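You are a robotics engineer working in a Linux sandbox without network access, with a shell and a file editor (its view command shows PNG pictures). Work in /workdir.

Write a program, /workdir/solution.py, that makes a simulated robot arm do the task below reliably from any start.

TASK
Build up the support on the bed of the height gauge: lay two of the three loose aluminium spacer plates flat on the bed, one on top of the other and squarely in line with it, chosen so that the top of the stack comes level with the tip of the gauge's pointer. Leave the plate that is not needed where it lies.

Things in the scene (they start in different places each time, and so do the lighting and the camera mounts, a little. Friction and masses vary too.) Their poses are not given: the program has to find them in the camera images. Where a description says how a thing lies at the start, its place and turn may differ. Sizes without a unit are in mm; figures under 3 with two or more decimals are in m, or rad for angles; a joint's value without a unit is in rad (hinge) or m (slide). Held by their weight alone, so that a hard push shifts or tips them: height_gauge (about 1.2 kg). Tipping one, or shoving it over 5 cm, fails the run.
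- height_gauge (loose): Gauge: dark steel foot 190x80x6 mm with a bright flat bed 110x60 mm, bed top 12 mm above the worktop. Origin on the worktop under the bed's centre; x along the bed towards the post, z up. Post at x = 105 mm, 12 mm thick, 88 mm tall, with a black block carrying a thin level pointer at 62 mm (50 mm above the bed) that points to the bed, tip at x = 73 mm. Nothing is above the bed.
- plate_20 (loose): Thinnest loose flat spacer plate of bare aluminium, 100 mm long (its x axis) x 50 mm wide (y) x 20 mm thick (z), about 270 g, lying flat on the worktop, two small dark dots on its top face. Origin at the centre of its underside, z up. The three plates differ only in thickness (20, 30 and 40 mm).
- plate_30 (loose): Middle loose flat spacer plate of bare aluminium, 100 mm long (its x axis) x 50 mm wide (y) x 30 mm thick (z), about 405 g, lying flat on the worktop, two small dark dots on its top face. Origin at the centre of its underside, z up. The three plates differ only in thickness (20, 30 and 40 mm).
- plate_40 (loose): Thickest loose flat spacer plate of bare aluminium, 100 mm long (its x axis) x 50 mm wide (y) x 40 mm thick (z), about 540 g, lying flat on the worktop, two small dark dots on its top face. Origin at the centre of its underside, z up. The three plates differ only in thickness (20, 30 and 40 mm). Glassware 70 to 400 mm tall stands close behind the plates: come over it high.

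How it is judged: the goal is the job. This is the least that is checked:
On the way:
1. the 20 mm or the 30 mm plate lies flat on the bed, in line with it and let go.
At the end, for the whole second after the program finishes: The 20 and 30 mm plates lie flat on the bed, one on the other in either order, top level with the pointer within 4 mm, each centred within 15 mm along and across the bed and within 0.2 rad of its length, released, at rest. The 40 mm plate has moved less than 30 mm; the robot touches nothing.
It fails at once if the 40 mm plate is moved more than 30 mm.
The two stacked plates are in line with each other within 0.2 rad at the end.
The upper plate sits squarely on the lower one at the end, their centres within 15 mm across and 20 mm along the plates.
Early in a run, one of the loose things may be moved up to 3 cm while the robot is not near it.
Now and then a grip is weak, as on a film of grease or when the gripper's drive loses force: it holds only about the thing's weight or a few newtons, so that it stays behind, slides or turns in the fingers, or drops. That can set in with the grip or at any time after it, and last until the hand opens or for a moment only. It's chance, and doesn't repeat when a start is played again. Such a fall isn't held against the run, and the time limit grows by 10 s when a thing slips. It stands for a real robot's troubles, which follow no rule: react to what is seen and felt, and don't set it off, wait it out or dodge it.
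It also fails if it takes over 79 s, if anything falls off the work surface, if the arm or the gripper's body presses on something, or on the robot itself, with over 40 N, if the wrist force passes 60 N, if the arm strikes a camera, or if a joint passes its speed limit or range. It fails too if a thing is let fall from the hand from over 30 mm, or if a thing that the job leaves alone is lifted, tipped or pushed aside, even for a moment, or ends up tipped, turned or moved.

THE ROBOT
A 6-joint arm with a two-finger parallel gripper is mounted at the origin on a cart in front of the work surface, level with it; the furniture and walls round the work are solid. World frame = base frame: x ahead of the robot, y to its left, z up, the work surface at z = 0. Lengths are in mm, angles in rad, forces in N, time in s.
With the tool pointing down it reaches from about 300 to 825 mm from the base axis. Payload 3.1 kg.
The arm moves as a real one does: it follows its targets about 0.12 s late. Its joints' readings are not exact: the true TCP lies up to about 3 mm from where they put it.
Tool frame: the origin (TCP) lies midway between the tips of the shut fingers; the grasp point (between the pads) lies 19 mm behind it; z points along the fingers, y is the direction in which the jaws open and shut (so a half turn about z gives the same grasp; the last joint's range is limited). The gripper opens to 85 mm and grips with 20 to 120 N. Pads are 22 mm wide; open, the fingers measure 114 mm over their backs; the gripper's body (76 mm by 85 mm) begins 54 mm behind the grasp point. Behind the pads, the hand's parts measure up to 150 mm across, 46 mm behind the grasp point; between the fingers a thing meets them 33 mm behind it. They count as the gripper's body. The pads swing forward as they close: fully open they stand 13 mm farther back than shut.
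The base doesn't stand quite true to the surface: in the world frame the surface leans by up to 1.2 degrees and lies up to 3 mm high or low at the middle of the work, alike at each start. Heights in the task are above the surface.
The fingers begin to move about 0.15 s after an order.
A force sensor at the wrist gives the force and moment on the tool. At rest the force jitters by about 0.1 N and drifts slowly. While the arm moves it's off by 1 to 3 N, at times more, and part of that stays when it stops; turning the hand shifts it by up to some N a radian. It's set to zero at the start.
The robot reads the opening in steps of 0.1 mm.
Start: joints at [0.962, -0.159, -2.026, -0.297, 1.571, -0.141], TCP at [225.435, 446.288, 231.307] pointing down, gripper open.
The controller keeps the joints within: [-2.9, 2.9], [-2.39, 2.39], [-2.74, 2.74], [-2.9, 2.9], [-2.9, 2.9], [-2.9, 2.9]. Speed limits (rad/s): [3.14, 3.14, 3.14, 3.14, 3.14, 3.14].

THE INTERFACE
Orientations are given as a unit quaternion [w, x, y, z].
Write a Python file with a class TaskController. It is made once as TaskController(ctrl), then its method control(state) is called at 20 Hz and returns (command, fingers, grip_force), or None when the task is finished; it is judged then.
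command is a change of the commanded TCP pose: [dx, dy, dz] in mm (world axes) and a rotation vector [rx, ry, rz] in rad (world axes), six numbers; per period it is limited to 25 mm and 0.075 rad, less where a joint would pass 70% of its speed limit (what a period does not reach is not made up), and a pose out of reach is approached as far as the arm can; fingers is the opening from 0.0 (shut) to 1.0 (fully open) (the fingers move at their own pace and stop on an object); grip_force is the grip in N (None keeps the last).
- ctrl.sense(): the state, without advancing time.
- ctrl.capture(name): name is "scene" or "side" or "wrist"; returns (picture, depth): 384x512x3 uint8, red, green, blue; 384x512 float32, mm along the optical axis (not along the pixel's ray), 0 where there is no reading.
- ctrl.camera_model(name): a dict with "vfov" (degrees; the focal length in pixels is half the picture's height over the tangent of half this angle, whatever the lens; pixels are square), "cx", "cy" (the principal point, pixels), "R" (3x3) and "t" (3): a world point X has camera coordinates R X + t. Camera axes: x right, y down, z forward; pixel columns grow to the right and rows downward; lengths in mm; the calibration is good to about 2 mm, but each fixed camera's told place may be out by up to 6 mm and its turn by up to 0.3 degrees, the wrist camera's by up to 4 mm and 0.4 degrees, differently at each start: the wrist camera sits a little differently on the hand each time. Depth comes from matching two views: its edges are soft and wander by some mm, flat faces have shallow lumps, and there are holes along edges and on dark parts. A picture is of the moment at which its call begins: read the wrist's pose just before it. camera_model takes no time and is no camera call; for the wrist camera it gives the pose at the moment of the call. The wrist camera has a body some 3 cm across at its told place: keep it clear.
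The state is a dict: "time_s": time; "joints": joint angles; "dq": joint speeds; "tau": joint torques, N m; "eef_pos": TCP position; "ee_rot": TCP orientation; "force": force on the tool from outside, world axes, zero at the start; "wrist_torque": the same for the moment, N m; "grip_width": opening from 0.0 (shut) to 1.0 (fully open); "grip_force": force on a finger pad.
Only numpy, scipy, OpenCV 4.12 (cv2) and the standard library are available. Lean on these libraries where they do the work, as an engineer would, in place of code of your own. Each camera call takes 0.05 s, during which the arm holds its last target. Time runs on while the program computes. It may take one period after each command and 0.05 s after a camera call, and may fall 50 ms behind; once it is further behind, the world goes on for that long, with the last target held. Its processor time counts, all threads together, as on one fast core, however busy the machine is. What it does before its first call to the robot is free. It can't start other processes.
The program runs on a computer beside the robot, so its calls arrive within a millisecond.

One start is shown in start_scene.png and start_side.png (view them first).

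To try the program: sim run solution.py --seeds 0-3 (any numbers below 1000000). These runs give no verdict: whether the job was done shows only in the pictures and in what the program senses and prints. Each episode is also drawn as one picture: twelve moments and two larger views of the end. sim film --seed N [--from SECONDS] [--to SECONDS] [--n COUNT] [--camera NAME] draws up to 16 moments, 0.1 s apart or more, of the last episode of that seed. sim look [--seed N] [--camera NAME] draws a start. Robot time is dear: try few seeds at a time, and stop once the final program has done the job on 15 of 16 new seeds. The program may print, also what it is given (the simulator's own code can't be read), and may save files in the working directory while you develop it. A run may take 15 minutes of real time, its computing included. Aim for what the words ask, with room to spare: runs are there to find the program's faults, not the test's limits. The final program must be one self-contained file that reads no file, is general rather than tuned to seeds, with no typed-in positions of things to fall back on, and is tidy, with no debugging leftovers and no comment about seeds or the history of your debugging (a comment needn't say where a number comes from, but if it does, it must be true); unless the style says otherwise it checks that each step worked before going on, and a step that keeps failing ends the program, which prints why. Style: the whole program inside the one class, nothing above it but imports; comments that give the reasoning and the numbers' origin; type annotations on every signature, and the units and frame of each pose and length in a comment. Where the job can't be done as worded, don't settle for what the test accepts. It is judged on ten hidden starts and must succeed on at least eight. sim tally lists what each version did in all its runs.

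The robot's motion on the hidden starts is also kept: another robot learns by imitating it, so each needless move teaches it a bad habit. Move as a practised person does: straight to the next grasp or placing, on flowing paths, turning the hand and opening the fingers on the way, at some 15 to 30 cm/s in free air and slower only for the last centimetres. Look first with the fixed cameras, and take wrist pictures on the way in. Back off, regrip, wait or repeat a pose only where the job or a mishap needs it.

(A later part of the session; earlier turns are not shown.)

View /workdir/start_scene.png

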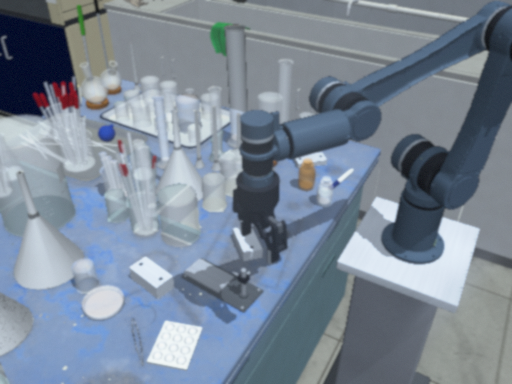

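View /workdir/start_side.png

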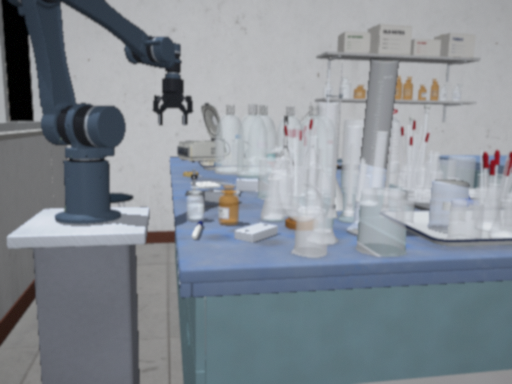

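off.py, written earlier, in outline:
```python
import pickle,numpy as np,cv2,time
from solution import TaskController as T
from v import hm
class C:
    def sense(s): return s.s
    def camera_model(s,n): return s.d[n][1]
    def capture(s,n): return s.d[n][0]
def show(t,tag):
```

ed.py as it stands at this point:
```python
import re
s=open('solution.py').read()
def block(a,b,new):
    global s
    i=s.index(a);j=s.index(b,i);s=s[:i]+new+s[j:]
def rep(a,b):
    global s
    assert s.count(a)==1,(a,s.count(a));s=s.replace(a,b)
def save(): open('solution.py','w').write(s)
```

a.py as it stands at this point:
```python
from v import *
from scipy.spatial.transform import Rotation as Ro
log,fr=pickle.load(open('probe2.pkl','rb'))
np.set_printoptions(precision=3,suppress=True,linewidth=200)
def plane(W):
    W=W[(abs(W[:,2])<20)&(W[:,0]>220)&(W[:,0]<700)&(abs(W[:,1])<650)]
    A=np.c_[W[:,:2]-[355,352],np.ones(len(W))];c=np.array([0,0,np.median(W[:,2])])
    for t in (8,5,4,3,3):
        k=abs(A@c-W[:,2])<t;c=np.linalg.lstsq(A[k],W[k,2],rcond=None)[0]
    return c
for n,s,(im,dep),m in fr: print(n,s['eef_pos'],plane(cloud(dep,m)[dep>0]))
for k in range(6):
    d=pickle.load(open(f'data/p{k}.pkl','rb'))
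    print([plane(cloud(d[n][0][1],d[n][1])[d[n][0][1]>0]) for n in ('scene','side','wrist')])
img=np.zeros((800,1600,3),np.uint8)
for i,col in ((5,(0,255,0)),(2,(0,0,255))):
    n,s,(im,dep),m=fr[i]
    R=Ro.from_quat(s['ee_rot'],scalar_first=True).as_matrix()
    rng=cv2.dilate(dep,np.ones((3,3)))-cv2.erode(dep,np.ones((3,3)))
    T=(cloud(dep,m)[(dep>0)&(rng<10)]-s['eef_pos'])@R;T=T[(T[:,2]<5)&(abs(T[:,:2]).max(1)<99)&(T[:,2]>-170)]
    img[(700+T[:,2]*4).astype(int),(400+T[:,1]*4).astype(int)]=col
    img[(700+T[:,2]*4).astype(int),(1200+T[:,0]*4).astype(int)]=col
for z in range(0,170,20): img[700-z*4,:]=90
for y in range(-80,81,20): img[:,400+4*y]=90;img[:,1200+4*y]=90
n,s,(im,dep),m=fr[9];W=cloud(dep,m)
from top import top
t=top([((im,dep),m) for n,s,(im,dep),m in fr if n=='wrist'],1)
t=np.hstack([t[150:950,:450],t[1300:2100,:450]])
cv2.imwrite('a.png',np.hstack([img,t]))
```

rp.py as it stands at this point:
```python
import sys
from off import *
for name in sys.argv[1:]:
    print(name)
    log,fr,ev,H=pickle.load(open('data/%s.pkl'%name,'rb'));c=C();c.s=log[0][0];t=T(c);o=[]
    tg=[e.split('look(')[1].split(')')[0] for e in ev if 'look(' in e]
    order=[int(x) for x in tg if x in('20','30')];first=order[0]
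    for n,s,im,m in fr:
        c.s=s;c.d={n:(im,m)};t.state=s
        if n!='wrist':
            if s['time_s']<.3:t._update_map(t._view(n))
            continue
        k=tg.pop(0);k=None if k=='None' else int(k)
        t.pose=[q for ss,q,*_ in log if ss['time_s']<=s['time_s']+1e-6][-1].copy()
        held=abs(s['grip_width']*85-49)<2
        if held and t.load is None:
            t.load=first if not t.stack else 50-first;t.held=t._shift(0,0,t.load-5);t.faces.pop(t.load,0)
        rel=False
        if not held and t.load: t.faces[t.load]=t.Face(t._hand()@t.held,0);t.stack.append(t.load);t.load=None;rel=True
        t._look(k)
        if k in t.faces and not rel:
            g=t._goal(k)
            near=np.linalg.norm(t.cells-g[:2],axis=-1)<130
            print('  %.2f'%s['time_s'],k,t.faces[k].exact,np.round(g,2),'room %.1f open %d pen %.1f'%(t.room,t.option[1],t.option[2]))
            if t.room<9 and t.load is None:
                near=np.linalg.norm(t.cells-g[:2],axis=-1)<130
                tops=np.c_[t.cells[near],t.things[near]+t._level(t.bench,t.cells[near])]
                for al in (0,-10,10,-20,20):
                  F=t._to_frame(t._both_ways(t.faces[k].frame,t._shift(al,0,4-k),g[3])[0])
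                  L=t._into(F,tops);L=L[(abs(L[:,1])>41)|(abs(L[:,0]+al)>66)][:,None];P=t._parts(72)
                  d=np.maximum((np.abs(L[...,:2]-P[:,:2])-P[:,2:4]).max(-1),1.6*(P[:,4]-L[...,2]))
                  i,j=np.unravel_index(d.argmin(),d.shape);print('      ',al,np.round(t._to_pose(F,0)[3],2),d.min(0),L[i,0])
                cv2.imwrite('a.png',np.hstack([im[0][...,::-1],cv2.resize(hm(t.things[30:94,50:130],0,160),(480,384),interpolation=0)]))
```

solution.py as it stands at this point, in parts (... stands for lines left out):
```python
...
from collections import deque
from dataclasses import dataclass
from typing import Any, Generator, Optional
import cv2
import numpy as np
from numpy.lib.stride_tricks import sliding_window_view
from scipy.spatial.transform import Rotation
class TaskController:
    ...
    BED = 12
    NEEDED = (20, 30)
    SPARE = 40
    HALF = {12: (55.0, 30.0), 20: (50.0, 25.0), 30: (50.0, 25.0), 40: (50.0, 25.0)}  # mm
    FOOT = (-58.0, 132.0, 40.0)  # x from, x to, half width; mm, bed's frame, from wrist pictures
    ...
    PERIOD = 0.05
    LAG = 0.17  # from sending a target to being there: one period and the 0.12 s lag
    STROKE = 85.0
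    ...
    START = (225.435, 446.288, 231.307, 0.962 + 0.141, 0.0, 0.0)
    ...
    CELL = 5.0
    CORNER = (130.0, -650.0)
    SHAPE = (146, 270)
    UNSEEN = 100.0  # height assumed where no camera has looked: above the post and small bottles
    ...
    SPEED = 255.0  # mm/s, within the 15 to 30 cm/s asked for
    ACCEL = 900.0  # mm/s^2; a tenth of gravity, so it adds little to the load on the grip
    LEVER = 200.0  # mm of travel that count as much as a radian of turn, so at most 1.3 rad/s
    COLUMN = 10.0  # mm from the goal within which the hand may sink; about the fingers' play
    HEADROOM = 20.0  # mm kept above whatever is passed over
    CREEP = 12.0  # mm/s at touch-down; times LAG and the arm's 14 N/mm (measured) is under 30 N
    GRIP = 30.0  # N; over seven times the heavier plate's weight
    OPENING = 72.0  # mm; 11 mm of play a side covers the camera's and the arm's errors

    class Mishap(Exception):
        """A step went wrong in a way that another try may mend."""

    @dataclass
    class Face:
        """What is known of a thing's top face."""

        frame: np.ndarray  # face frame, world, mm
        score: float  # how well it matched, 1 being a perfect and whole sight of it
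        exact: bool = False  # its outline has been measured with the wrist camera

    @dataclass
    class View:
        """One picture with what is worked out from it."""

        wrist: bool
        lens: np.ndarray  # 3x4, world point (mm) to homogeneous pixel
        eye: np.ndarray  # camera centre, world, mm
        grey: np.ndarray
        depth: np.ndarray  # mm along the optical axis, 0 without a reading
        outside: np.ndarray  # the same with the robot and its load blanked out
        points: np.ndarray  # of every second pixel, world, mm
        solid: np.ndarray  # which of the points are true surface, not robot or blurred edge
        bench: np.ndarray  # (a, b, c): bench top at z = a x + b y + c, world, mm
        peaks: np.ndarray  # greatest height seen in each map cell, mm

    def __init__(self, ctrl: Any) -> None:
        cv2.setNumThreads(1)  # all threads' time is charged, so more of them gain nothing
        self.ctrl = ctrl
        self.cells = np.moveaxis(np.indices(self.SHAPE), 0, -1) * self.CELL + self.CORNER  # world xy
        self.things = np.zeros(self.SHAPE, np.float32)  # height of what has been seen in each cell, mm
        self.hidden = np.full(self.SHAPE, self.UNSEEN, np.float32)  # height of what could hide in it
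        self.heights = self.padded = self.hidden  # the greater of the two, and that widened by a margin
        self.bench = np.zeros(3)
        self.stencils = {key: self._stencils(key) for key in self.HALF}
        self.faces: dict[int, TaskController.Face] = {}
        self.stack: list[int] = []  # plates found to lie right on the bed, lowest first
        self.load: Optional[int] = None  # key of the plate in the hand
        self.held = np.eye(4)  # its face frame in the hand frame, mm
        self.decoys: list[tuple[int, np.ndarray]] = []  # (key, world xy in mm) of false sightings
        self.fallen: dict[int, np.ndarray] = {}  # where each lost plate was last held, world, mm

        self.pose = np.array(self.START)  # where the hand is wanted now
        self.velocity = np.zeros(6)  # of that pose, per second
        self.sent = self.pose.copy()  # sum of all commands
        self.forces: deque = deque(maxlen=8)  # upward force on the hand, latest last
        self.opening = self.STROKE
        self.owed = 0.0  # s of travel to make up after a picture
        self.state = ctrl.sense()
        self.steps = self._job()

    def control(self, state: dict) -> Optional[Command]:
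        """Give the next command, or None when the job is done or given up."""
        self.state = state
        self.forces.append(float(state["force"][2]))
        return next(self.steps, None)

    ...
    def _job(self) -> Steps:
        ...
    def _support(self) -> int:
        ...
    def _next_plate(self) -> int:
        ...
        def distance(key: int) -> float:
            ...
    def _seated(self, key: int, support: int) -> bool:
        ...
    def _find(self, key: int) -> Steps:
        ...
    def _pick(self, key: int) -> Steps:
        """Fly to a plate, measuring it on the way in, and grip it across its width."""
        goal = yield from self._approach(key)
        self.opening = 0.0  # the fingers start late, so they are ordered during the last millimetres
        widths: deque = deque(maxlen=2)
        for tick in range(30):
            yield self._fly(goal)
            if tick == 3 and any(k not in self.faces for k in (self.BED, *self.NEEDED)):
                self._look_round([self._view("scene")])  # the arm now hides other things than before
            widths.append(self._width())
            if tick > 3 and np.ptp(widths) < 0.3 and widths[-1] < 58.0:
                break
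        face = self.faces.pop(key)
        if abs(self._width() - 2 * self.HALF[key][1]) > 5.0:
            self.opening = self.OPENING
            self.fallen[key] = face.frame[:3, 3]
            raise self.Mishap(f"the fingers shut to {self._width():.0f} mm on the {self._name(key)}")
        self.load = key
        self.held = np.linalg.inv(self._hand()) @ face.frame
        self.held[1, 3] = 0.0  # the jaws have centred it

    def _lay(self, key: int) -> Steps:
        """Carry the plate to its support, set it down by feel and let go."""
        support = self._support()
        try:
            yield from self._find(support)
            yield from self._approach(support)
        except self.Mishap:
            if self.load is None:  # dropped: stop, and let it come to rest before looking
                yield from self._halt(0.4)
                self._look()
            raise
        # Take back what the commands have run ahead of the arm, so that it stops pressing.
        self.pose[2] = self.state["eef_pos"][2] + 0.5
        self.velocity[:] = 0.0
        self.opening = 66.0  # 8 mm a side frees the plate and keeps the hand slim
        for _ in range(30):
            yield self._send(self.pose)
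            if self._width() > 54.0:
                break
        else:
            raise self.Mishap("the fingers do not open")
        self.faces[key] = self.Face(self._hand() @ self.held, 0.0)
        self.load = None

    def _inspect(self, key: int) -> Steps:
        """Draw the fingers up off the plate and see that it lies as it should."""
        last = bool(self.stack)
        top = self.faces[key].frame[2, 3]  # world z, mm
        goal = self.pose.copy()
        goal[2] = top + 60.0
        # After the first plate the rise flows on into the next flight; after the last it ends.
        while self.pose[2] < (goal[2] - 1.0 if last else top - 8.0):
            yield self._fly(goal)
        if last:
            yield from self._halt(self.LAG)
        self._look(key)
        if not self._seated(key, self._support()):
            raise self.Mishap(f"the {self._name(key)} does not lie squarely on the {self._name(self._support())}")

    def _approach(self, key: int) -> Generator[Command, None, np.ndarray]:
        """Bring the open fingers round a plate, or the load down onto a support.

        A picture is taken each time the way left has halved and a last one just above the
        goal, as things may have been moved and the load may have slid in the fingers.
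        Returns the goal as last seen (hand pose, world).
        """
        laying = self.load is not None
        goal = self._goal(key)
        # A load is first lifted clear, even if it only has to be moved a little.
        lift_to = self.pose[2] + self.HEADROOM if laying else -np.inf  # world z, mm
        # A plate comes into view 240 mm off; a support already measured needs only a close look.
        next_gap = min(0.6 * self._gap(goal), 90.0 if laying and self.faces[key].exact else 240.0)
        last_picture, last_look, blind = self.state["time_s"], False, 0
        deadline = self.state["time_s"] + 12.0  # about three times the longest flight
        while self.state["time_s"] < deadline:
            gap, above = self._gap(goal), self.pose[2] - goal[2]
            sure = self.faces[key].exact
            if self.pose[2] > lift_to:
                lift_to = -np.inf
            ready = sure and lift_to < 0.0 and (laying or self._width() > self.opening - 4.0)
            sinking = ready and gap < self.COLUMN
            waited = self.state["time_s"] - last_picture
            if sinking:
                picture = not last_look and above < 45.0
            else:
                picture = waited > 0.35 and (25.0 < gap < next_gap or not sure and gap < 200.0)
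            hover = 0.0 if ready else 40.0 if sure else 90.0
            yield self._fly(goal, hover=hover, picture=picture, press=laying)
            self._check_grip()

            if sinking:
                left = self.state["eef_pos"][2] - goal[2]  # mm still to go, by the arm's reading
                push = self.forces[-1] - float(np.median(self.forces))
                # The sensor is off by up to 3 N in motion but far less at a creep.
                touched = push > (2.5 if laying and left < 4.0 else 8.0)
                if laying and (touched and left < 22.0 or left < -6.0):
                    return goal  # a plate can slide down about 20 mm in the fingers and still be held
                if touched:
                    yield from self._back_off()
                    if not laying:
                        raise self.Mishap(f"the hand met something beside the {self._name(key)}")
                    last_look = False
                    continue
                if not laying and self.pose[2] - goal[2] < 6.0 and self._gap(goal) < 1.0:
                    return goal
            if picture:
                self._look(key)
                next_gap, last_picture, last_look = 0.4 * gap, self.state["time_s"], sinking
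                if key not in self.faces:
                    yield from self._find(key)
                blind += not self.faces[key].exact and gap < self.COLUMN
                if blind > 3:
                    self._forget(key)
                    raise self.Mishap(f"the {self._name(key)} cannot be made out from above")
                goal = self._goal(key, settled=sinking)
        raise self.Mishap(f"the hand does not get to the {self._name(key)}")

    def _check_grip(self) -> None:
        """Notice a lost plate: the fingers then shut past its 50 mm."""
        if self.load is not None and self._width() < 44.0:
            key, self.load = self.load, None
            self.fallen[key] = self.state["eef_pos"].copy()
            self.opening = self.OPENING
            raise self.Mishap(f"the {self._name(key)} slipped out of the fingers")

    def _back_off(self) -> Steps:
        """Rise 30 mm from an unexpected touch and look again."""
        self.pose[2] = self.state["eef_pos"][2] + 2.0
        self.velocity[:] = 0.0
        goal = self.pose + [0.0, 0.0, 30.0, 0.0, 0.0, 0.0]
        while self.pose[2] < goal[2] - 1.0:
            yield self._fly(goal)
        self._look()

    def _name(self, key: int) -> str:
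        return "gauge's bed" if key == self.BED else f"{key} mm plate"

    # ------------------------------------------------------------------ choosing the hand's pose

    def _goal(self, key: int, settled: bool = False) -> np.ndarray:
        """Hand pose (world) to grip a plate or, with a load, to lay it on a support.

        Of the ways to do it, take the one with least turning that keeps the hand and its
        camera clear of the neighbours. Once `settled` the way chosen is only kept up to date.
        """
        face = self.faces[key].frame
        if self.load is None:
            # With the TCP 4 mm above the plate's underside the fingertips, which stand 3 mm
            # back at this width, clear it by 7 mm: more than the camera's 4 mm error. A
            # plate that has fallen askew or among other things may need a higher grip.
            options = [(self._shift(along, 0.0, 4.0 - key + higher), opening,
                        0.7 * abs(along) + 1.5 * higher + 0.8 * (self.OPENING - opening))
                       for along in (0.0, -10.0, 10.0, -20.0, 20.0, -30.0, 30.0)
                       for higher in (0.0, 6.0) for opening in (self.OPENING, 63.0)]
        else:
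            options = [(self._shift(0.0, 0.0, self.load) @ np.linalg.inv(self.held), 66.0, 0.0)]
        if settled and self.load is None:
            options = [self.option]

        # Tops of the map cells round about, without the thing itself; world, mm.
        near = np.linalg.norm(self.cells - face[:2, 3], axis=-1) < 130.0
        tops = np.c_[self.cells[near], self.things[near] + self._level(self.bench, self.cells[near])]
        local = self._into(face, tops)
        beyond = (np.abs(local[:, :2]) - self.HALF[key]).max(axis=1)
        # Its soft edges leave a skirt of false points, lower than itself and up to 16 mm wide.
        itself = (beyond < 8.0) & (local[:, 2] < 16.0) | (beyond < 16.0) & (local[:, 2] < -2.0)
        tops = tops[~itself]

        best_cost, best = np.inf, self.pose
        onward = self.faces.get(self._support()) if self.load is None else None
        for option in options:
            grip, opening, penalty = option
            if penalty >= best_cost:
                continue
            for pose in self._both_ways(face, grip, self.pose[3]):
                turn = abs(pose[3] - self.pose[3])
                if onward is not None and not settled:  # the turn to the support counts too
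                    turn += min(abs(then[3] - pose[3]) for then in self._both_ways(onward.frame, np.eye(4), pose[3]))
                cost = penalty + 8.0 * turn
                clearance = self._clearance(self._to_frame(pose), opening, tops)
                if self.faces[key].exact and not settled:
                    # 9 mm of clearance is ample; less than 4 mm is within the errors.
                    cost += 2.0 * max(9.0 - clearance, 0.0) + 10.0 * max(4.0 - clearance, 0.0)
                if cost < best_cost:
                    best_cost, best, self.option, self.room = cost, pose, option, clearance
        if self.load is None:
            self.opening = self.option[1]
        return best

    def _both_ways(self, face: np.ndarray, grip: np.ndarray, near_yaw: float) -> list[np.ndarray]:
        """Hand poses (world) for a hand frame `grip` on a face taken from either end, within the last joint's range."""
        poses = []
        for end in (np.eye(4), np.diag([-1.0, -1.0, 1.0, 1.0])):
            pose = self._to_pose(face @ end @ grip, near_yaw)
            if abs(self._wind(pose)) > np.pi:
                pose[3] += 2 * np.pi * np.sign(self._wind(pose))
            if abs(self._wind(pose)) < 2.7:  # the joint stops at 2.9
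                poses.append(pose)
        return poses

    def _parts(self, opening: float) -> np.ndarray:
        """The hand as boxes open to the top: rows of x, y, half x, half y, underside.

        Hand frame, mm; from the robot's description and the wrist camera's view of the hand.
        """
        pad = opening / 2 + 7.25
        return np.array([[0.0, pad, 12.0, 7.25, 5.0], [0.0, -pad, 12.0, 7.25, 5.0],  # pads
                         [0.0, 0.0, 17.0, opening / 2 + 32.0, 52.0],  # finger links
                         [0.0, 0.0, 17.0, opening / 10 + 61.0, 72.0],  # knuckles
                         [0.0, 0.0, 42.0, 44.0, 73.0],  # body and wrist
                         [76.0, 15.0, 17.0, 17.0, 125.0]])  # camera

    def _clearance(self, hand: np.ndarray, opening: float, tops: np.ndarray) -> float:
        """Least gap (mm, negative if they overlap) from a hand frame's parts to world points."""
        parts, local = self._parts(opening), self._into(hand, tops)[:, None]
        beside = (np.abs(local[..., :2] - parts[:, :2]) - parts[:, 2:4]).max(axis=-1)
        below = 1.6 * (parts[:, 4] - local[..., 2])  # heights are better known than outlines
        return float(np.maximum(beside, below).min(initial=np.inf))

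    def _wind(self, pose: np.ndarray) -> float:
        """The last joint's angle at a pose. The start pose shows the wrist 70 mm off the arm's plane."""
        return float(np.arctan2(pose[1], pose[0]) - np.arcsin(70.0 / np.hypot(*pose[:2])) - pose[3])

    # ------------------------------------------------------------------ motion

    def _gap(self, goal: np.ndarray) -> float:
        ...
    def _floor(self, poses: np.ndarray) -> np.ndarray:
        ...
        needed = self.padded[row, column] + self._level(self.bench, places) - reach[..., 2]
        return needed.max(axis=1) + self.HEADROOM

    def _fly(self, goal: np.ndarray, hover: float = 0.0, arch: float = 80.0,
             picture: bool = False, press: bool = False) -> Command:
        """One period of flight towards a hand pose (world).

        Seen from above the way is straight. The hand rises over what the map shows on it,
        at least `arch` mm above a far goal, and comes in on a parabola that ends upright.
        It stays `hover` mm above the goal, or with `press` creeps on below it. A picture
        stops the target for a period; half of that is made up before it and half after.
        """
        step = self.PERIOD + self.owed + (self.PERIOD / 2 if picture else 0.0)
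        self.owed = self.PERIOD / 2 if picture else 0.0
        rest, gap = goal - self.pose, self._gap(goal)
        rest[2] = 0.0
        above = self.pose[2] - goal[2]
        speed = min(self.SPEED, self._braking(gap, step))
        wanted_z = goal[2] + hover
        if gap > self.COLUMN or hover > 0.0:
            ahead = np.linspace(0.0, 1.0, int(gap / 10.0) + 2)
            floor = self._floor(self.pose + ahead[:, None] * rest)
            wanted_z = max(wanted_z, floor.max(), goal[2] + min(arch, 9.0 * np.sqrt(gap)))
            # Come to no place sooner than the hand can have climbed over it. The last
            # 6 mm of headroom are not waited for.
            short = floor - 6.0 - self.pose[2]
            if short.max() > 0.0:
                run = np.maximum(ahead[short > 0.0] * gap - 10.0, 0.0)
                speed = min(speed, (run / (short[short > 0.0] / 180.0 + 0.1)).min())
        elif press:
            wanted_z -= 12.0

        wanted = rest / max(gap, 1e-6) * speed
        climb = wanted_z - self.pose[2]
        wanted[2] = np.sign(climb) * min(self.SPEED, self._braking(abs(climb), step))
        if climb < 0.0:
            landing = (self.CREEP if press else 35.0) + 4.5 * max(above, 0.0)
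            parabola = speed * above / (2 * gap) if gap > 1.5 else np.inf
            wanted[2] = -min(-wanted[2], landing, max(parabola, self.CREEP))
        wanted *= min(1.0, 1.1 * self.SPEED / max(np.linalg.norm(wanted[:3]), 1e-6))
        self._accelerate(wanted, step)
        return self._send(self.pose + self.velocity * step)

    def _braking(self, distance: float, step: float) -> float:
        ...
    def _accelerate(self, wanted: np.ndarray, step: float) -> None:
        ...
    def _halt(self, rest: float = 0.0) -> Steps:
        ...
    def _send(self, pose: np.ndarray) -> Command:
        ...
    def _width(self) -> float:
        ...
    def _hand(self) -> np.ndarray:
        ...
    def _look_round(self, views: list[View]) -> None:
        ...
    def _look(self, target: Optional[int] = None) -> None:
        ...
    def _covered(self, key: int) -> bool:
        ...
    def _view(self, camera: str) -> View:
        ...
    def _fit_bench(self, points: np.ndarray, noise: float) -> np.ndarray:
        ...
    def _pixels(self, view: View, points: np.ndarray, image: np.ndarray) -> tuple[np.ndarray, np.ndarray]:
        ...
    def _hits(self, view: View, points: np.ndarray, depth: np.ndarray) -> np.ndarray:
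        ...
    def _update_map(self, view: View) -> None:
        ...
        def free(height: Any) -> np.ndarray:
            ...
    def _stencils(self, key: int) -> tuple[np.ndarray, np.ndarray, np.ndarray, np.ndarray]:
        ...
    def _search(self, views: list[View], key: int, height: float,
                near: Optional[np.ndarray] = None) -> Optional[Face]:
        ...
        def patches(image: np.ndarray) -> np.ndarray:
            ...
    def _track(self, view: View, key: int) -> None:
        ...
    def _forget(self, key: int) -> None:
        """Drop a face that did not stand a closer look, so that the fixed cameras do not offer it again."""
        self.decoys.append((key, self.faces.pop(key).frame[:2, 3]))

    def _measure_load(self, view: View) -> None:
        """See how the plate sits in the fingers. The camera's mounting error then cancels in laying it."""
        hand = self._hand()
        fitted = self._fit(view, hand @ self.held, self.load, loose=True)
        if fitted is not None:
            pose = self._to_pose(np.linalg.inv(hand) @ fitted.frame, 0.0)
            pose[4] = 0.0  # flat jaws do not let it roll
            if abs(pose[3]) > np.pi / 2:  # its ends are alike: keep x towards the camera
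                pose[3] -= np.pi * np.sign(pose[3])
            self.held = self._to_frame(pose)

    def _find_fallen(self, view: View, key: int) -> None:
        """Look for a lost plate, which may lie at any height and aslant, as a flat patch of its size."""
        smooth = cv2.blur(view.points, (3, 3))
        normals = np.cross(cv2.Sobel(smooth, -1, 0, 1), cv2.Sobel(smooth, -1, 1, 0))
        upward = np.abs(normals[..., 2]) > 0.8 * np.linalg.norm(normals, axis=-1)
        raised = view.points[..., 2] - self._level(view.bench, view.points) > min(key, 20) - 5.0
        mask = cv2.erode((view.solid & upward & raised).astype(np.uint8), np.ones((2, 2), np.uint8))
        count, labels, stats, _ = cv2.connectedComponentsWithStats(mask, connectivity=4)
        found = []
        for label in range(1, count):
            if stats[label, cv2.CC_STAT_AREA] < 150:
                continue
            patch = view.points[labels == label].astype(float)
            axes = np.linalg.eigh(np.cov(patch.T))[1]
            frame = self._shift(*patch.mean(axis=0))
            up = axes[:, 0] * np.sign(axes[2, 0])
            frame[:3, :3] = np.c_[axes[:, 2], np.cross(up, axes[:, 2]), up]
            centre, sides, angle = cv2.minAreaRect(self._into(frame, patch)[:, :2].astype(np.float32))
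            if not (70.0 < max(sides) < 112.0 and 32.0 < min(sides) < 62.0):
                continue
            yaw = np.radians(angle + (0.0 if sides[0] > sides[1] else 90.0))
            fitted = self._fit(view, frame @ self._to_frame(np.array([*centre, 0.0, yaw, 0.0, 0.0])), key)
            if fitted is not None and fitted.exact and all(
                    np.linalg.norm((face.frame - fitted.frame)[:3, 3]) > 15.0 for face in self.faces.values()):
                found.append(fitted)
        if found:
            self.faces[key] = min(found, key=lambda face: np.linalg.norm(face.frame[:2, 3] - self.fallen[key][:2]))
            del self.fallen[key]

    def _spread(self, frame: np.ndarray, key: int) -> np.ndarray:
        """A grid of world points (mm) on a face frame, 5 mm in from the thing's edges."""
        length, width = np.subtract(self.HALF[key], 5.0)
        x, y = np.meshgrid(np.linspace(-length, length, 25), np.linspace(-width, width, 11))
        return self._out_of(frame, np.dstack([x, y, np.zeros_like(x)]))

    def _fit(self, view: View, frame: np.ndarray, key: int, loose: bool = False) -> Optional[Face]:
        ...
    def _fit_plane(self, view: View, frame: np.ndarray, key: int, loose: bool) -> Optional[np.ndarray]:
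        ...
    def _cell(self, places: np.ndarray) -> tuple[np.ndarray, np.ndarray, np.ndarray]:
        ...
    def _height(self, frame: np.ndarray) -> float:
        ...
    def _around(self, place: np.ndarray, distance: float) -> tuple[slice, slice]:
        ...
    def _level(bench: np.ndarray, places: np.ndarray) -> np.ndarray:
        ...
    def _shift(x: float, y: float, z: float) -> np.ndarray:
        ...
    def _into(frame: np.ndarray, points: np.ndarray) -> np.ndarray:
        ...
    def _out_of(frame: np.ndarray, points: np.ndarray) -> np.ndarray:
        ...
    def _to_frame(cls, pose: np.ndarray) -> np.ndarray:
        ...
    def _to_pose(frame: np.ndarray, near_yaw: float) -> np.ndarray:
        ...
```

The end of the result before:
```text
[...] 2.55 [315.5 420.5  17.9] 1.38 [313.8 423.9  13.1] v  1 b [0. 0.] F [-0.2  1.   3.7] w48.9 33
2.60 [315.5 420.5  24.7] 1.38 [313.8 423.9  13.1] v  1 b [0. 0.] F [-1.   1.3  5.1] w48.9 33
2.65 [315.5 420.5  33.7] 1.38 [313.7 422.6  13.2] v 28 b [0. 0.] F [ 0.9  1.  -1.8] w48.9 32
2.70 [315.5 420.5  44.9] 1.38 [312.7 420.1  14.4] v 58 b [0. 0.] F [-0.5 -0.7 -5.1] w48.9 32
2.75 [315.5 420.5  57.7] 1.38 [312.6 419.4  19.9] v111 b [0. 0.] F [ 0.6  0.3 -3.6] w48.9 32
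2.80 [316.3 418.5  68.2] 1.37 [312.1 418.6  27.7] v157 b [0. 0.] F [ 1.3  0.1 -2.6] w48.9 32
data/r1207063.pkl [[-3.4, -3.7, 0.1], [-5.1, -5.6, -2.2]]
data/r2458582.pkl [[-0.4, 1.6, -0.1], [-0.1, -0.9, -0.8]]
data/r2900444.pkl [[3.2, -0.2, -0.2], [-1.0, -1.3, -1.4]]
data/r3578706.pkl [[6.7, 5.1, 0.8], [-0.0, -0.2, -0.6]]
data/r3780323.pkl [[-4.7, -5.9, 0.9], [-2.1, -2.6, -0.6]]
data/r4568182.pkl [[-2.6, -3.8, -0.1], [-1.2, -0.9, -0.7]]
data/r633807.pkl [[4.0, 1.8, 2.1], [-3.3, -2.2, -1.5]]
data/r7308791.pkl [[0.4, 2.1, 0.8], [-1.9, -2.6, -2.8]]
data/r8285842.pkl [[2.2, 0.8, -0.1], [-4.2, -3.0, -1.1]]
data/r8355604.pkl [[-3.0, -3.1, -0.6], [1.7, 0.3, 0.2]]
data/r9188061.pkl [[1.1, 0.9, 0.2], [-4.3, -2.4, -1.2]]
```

```bash
cd /workdir; cat > fl.py <<'E'
import sys
from off import *
log,fr,ev,H=pickle.load(open('data/%s.pkl'%sys.argv[1],'rb'));c=C();c.s=log[0][0];t=T(c)
for n,s,im,m in fr:
    c.s=s;c.d={n:(im,m)};t.state=s
    if abs(s['grip_width']*85-49)<2: continue
    if n!='wrist':
        if s['time_s']<.3:t._update_map(t._view(n))
        continue
    t._look()
    if 5.5<s['time_s']<9.5:
        g=[q for ss,q,*_ in log if ss['time_s']<=9.5][-1];F=t._to_frame(g)
        near=np.linalg.norm(t.cells-g[:2],axis=-1)<130
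        L=t._into(F,np.c_[t.cells[near],t.heights[near]]);L=L[L[:,2]>130][:,None];P=t._parts(72)
        d=np.maximum((np.abs(L[...,:2]-P[:,:2])-P[:,2:4]).max(-1),1.6*(P[:,4]-L[...,2]))
        i,j=np.unravel_index(d.argmin(),d.shape);print(s['time_s'],d.min(0),L[i,0])
        I=im[0]
cv2.imwrite('a.png',np.hstack([I[...,::-1],cv2.resize(hm(t.things[40:104,50:130],0,350),(480,384),interpolation=0)]))
E
OMP_NUM_THREADS=1 python3 fl.py r633807; sim film --seed 9 --from 7 --to 10 --n 6 --camera side
```

View /workdir/a.png

```text
5.55 [107.918  21.418   8.732   8.732  27.918  69.918] [ 25.732 -74.763 270.877]
6.65 [107.918  21.418   8.732   8.732  27.918  28.58 ] [ 25.732 -74.763 270.877]
7.3 [99.638 21.418  8.732  8.732 27.918 28.581] [ 25.732 -74.763 270.877]
7.85 [96.627 21.418  8.732  8.732 27.918 28.581] [ 25.732 -74.763 270.877]
9.25 [96.627 21.418  8.732  8.732 27.918 28.581] [ 25.732 -74.763 270.877]
picture: /workdir/pics/part_0_9.png
```

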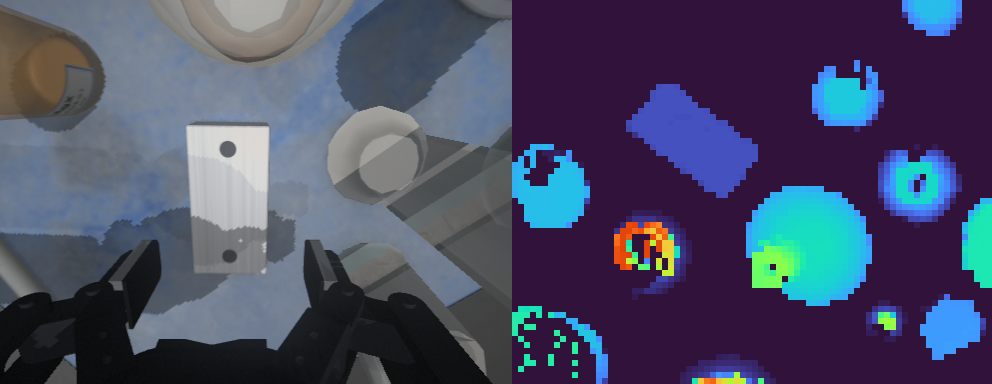

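```bash
cd /workdir; cat > e7.py <<'E'
import ed
from ed import block,rep
block("    def _approach(","    def _check_grip(",'''    def _approach(self, key: int) -> Generator[Command, None, np.ndarray]:
        """Bring the open fingers round a plate, or the load down onto a support.

        Pictures are taken on the way in and a last one just above the goal, as things may
        have been moved and the load may have slid in the fingers. Returns the goal as last
        seen (hand pose, world).
        """
        laying = self.load is not None
        self.grip = None
        goal = self._goal(key)
        # A load is first lifted clear, even if it only has to be moved a little.
        lift_to = self.pose[2] + self.HEADROOM if laying else -np.inf  # world z, mm
        # The last picture leaves room to stop before the fingertips are level with a plate's top.
        last_height = 50.0 if laying else key + 28.0  # mm above the goal
        next_gap = min(0.6 * self._gap(goal), 90.0 if laying else 240.0)
        last_picture, last_look, blind = self.state["time_s"], False, 0
        deadline = self.state["time_s"] + 15.0  # about three times the longest flight
        while self.state["time_s"] < deadline:
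            gap, sure = self._gap(goal), self.faces[key].exact
            if self.pose[2] > lift_to:
                lift_to = -np.inf
            ready = sure and lift_to == -np.inf and (laying or abs(self._width() - self.opening) < 4.0)
            sinking = ready and gap < self.COLUMN
            waited = self.state["time_s"] - last_picture
            if sinking:
                picture = not last_look and self.pose[2] - goal[2] < last_height
            elif sure:
                picture = waited > 0.35 and 25.0 < gap < next_gap
            else:  # a rough place may be the wrong one, so watch the whole way
                picture = waited > (0.35 if gap < 240.0 else 0.6)
            hover = 0.0 if ready else 40.0 if sure else 90.0
            # Go down at a quarter of the pace in a tight place or with a load that hangs oddly.
            gently = self.room < 6.0 or laying and self.askew
            yield self._fly(goal, hover=hover, picture=picture, press=laying, pace=1.2 if gently else 4.5)
            self._check_grip()

            if sinking:
                left = self.state["eef_pos"][2] - goal[2]  # mm still to go, by the arm's reading
                touched = self._touched(creeping=laying and left < 4.0)
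                if laying and (touched and left < 22.0 or left < -6.0):
                    return goal  # a plate can slide down some 20 mm in the fingers and still be held
                if touched:
                    yield from self._back_off()
                    if not laying:
                        raise self.Mishap(f"the hand met something beside the {self._name(key)}")
                    picture, sinking = True, False
                elif not laying and last_look and self.pose[2] - goal[2] < 6.0 and self._gap(goal) < 1.0:
                    return goal
            if picture:
                self._look(key)
                next_gap, last_picture, last_look = 0.4 * gap, self.state["time_s"], sinking
                yield from self._find(key)
                blind += not self.faces[key].exact and gap < self.COLUMN
                if blind > 3:
                    self._forget(key)
                    raise self.Mishap(f"the {self._name(key)} cannot be made out from above")
                goal = self._goal(key, settled=sinking)
                if sinking and self._gap(goal) > self.COLUMN:  # it has been moved: sink no farther
                    self.velocity[2], last_look = 0.0, False
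                    goal = self._goal(key)
        raise self.Mishap(f"the hand does not get to the {self._name(key)}")

    def _touched(self, creeping: bool) -> bool:
        """Whether the force on the sinking hand has just jumped."""
        push = self.forces[-1] - np.median(self.forces, axis=0)  # world axes
        # The sensor is off by some N in motion, and more sideways when a picture checks the
        # arm, but by far less at a creep. A load that hangs askew is let turn flat in the fingers.
        limit = 2.5 if creeping else 8.0
        if self.load is not None and self.askew:
            limit = 18.0
        return bool(push[2] > limit or np.hypot(*push[:2]) > 16.0)

''')
rep('''        """Rise 30 mm from an unexpected touch and look again."""''','''        """Rise 30 mm from an unexpected touch."""''')
rep('''            yield self._fly(goal)
        self._look()

    def _name''','''            yield self._fly(goal)

    def _name''')
rep('self.forces.append(float(state["force"][2]))','self.forces.append(np.array(state["force"]))')
rep("# upward force on the hand, latest last","# force on the hand, world axes, latest last")
block("    def _goal(","    def _parts(",'''    def _goal(self, key: int, settled: bool = False) -> np.ndarray:
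        """Hand pose (world) to grip a plate or, with a load, to lay it on a support.

        Of the ways to do it, take the one with least turning that keeps the hand and its
        camera clear of the neighbours. Once `settled` the way chosen is only kept up to date.
        """
        face = self.faces[key]
        # The cost of a way is counted in points. Its parts are weighed against each other
        # by judgement: 10 mm off centre is about as bad as a radian of extra turning.
        if self.load is not None:
            grips = [self.Grip(self._shift(0.0, 0.0, self.load) @ np.linalg.inv(self.held), self.RELEASE, 0.0)]
        elif settled:
            grips = [self.grip]
        else:
            grips = self.grips[key]
        onward = self.faces.get(self._support()) if self.load is None else None
        tops = self._neighbours(key)
        # A rough yaw may be half a radian out; the last joint must have room for that.
        ends = self._ends(face.frame, self.pose[3], 2.7 if face.exact else 2.2)

        best_cost, best = np.inf, None
        for end in ends:
            effort = self._effort(self.pose[3], end)
            if settled:
                effort = 1e3 * abs(end[3] - self.pose[3])
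            elif onward is not None:
                effort += min(self._effort(end[3], then) for then in self._ends(onward.frame, end[3], 2.7))
            frame = self._to_frame(end)
            for grip in grips:
                cost = effort + grip.cost - (4.0 if grip is self.grip else 0.0)  # do not dither
                if cost >= best_cost:
                    continue
                room = self._clearance(frame @ grip.hand, grip.opening, tops) if face.exact else np.inf
                # 14 mm of clearance is ample; less than 4 mm is within the errors.
                cost += 1.5 * max(14.0 - room, 0.0) + 10.0 * max(4.0 - room, 0.0)
                if cost < best_cost:
                    best_cost, best = cost, (self._to_pose(frame @ grip.hand, end[3]), grip, room)
        goal, self.grip, self.room = best
        if self.load is None:
            self.opening = self.grip.opening
        return goal

    def _grips(self, key: int) -> list[Grip]:
        """The ways to grip a plate across its width, the best first."""
        # With the TCP 4 mm above the plate's underside the fingertips, which stand 3 mm back
        # at this width, clear the bench by 7 mm: more than the camera's 4 mm error. Opened to
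        # 80 mm they have 15 mm of play a side; the arm strays up to 7 mm as it comes in.
        # The other grips are for a plate that lies close to other things or askew.
        grips = [self.Grip(self._shift(along, across, 4.0 - key + higher), opening,
                           0.7 * abs(along) + 1.5 * higher + cost)
                 for along in (0.0, -10.0, 10.0, -20.0, 20.0, -30.0, 30.0)
                 for higher in (0.0, 6.0)
                 for opening, across, cost in ((80.0, 0.0, 0.0), (72.0, 0.0, 4.0), (72.0, -3.0, 10.0), (72.0, 3.0, 10.0))]
        return sorted(grips, key=lambda grip: grip.cost)

    def _ends(self, face: np.ndarray, near_yaw: float, limit: float) -> list[np.ndarray]:
        """A face frame's poses (world) from either end that wind the last joint less than `limit` rad."""
        poses = []
        for end in (np.eye(4), np.diag([-1.0, -1.0, 1.0, 1.0])):
            pose = self._to_pose(face @ end, near_yaw)
            if abs(self._wind(pose)) > np.pi:
                pose[3] += 2 * np.pi * np.sign(self._wind(pose))
            if abs(self._wind(pose)) < limit:  # the joint stops at 2.9
                poses.append(pose)
        return poses

    def _effort(self, yaw: float, pose: np.ndarray) -> float:
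        """Points for turning from a yaw to a pose (world); a well wound wrist must later be unwound."""
        return 8.0 * (abs(pose[3] - yaw) + max(abs(self._wind(pose)) - 1.6, 0.0))

    def _neighbours(self, key: int) -> np.ndarray:
        """Tops of the map cells (world, mm) within the hand's span of a thing, without the thing itself."""
        face = self.faces[key].frame
        near = np.linalg.norm(self.cells - face[:2, 3], axis=-1) < 140.0
        tops = np.c_[self.cells[near], self.things[near] + self._level(self.bench, self.cells[near])]
        local = self._into(face, tops)
        beyond = (np.abs(local[:, :2]) - self.HALF[key]).max(axis=1)
        # Its soft edges leave a skirt of false points, lower than itself and up to 16 mm wide.
        itself = (beyond < 8.0) & (local[:, 2] < 16.0) | (beyond < 16.0) & (local[:, 2] < -2.0)
        return tops[~itself & ((beyond < 35.0) | (self.things[near] > 0.0))]  # only the pads get near the bench

''')
rep('''    OPENING = 72.0  # mm; 11 mm of play a side covers the camera's and the arm's errors
''','''    RELEASE = 70.0  # mm of opening to let go: 10 mm a side frees the plate and keeps the hand slim
''')
rep("self.opening = 66.0  # 8 mm a side frees the plate and keeps the hand slim","self.opening = self.RELEASE")
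ed.s=ed.s.replace("self.opening = self.OPENING","self.opening = self.RELEASE")
rep('''    @dataclass
    class View:''','''    @dataclass
    class Grip:
        """A way to hold the hand over a face."""

        hand: np.ndarray  # hand frame in the face frame, mm
        opening: float  # of the fingers on the way in or out, mm
        cost: float  # points against it

    @dataclass
    class View:''')
rep('''        self.decoys: list''','''        self.askew = False  # the last picture did not show the load where it should be
        self.grips = {key: self._grips(key) for key in self.NEEDED}
        self.grip: Optional[TaskController.Grip] = None  # the way chosen for the present goal
        self.room = np.inf  # the hand's clearance there, mm
        self.decoys: list''')
rep("        self.load = key\n","        self.load, self.askew = key, False\n")
rep('''loose=True)
        if fitted is not None:''','''loose=True)
        self.askew = fitted is None
        if fitted is not None:''')
rep("picture: bool = False, press: bool = False) -> Command:","picture: bool = False, press: bool = False, pace: float = 4.5) -> Command:")
block("        Seen from above the way is straight.","        step = self.PERIOD + self.owed",'''        Seen from above the way is straight. The hand rises over what the map shows on it,
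        at least `arch` mm above a far goal, and comes in on a parabola with an upright last
        20 mm. It sinks at `pace` mm/s for each mm left. It stays `hover` mm above the goal,
        or with `press` creeps on below it. A picture stops the target for a period; half of
        that is made up before it and half after.
        """
''')
rep("min(arch, 9.0 * np.sqrt(gap))","min(arch, 20.0 + 7.0 * np.sqrt(gap))")
rep('''            landing = (self.CREEP if press else 35.0) + 4.5 * max(above, 0.0)
            parabola = speed * above / (2 * gap) if gap > 1.5 else np.inf
''','''            landing = (self.CREEP if press else 35.0) + pace * max(above, 0.0)
            parabola = speed * (above - 20.0) / (2 * gap) if gap > 3.0 else np.inf
''')
rep('''        self.decoys.append((key, self.faces.pop(key).frame[:2, 3]))
''','''        face = self.faces.pop(key)
        self.decoys.append((key, face.frame[:2, 3]))
        if face.exact and key in self.NEEDED:  # it was there, so it has been knocked off or has slid
            self.fallen[key] = face.frame[:3, 3]
''')
rep('''            if fitted is not None and fitted.exact and all(
                    np.linalg.norm((face.frame - fitted.frame)[:3, 3]) > 15.0 for face in self.faces.values()):
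                found.append(fitted)
''','''            if fitted is not None and fitted.exact and not any(self._could_be(fitted, k) for k in self.HALF if k != key):
                found.append(fitted)
''')
rep('''    def _spread(''','''    def _could_be(self, face: Face, key: int) -> bool:
        """Whether a face is a given thing's: by its place if that is known, otherwise by its height."""
        if key in self.faces and self.faces[key].exact:
            return bool(np.linalg.norm((self.faces[key].frame - face.frame)[:3, 3]) < 15.0)
        return abs(self._height(face.frame) - key) < 1.2 and face.frame[2, 2] > np.cos(0.05)

    def _spread(''')
ed.save()
E
python3 e7.py; sed -i 's/self.option\[1\]/self.grip.opening/; s/self.option\[2\]/self.grip.cost/g; s/round(self.room)/round(min(self.room,99))/' wrap.txt; sed -i 's/t.option\[1\]/t.grip.opening/; s/t.option\[2\]/t.grip.cost/; /if t.room<9/,$d' rp.py
sed -i "s/            g=t._goal(k)/            t0=time.process_time();g=t._goal(k);print('%.0fms'%(1e3*(time.process_time()-t0)),end='')/" rp.py
OMP_NUM_THREADS=1 python3 rp.py r633807 r7308791 r3780323 r2900444 | grep -v 'open 70'; cat solution.py wrap.txt > dev.py; sim run dev.py --seeds 7-9 | grep -v drawn
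```

```text
r633807
2ms  0.55 20 True [329.28 402.23  11.7    1.38   0.01   0.01] room 14.3 open 80 pen 0.0
2ms  1.10 20 True [315.46 420.53  11.18   1.38   0.01   0.01] room 14.3 open 80 pen 0.0
13ms  6.65 30 True [ 444.29 -248.26    4.16    0.94    0.01    0.01] room 5.0 open 72 pen 10.0
11ms  7.30 30 True [ 442.47 -248.65    3.73    0.95    0.01    0.01] room 6.0 open 72 pen 10.0
11ms  7.85 30 True [ 441.16 -248.92    3.33    0.94    0.01    0.01] room 6.8 open 72 pen 10.0
9ms  9.25 30 True [ 440.69 -248.6     2.8     0.92    0.01    0.01] room 6.7 open 72 pen 10.0
r7308791
25ms  0.86 20 True [428.35 239.05   9.92   2.37   0.01   0.01] room 10.6 open 80 pen 21.0
13ms  1.31 20 True [427.73 239.03   8.85   2.36   0.01   0.01] room 11.2 open 80 pen 21.0
12ms  1.66 20 True [426.74 237.51   8.02   2.36   0.01   0.01] room 11.4 open 80 pen 21.0
28ms  6.86 30 True [452.73 106.18   6.02   0.91   0.     0.01] room 2.4 open 72 pen 17.0
28ms  7.76 30 True [454.07 106.1    6.27   0.91   0.     0.01] room 1.3 open 72 pen 17.0
31ms  8.61 30 True [457.69 105.37   6.22   0.91   0.     0.01] room 0.4 open 72 pen 11.0
r3780323
2ms  0.71 20 True [440.77 428.42  10.47   0.37   0.01   0.01] room 14.3 open 80 pen 0.0
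5ms  1.16 20 True [440.86 428.04   8.96   0.36   0.01   0.01] room 4.6 open 80 pen 0.0
5ms  1.41 20 True [440.81 427.57   8.31   0.36   0.01   0.01] room 4.4 open 80 pen 0.0
19ms  5.71 30 True [ 414.13 -200.8     5.04   -0.81    0.      0.01] room 7.3 open 72 pen 25.0
26ms  6.16 30 True [ 412.8  -201.47    4.16   -0.81    0.      0.01] room 5.1 open 72 pen 25.0
30ms  6.71 30 True [ 411.92 -201.82    2.74   -0.81    0.      0.01] room 6.0 open 72 pen 25.0
r2900444
37ms  0.82 20 True [443.07 317.66   9.45   2.33   0.01   0.01] room 4.9 open 80 pen 14.0
3ms  1.27 20 True [428.59 331.12   8.73   2.33   0.01   0.01] room 14.4 open 80 pen 0.0
3ms  1.57 20 True [428.44 330.2    8.17   2.34   0.01   0.01] room 14.4 open 80 pen 0.0
2ms  7.08 30 True [ 384.45 -230.7     4.17   -0.91    0.01    0.01] room 14.3 open 80 pen 0.0
2ms  9.38 30 True [ 383.8  -230.67    3.53   -0.89    0.      0.02] room 14.4 open 80 pen 0.0
2ms  9.57 30 True [ 383.68 -230.79    3.4    -0.89    0.      0.02] room 14.4 open 80 pen 0.0
seed 7: ran (16.17 s, 0.07 s of it while the program computed)
  peaks (forces smoothed over 0.04 s; joint_speed as a share of its limit): {'wrist_N': 7.72, 'joint_speed': 0.43}
  printed:
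      seated 20 12 True [-0.73, 0.12, 19.66, -0.0, -0.0, 0.0]
      seated 20 12 True [-0.73, 0.12, 19.66, -0.0, -0.0, 0.0]
      seated 30 20 True [-0.22, -0.4, 29.98, 0.01, -0.0, -0.0]
    Done: the stack is in line with the bed and level with the pointer.
    log r7063233 [(20, 7, 18), (12, 36, 0), (30, 1, 31), (20, 34, 0)]
seed 8: ran (16.8 s)
  peaks (forces smoothed over 0.04 s; joint_speed as a share of its limit): {'wrist_N': 7.46, 'joint_speed': 0.58}
  printed:
      seated 20 12 True [-0.75, -0.51, 19.59, 0.0, -0.0, -0.0]
      seated 20 12 True [-0.75, -0.51, 19.59, 0.0, -0.0, -0.0]
      seated 30 20 True [-2.29, -1.8, 29.71, 0.01, -0.0, -0.0]
    Done: the stack is in line with the bed and level with the pointer.
    log r6312322 [(20, 14, 0), (12, 29, 0), (30, 14, 0), (20, 51, 0)]
seed 9: ran (13.95 s)
  peaks (forces smoothed over 0.04 s; joint_speed as a share of its limit): {'wrist_N': 8.12, 'joint_speed': 0.42}
  printed:
      seated 20 12 True [-1.23, 0.76, 19.25, -0.02, 0.0, -0.0]
      seated 20 12 True [-1.23, 0.76, 19.25, -0.02, 0.0, -0.0]
      seated 30 20 True [1.64, 0.98, 30.16, 0.03, -0.0, -0.0]
    Done: the stack is in line with the bed and level with the pointer.
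    log r2428344 [(20, 14, 0), (20, 14, 0), (12, 31, 0), (30, 14, 18), (20, 39, 0)]
3 run
```

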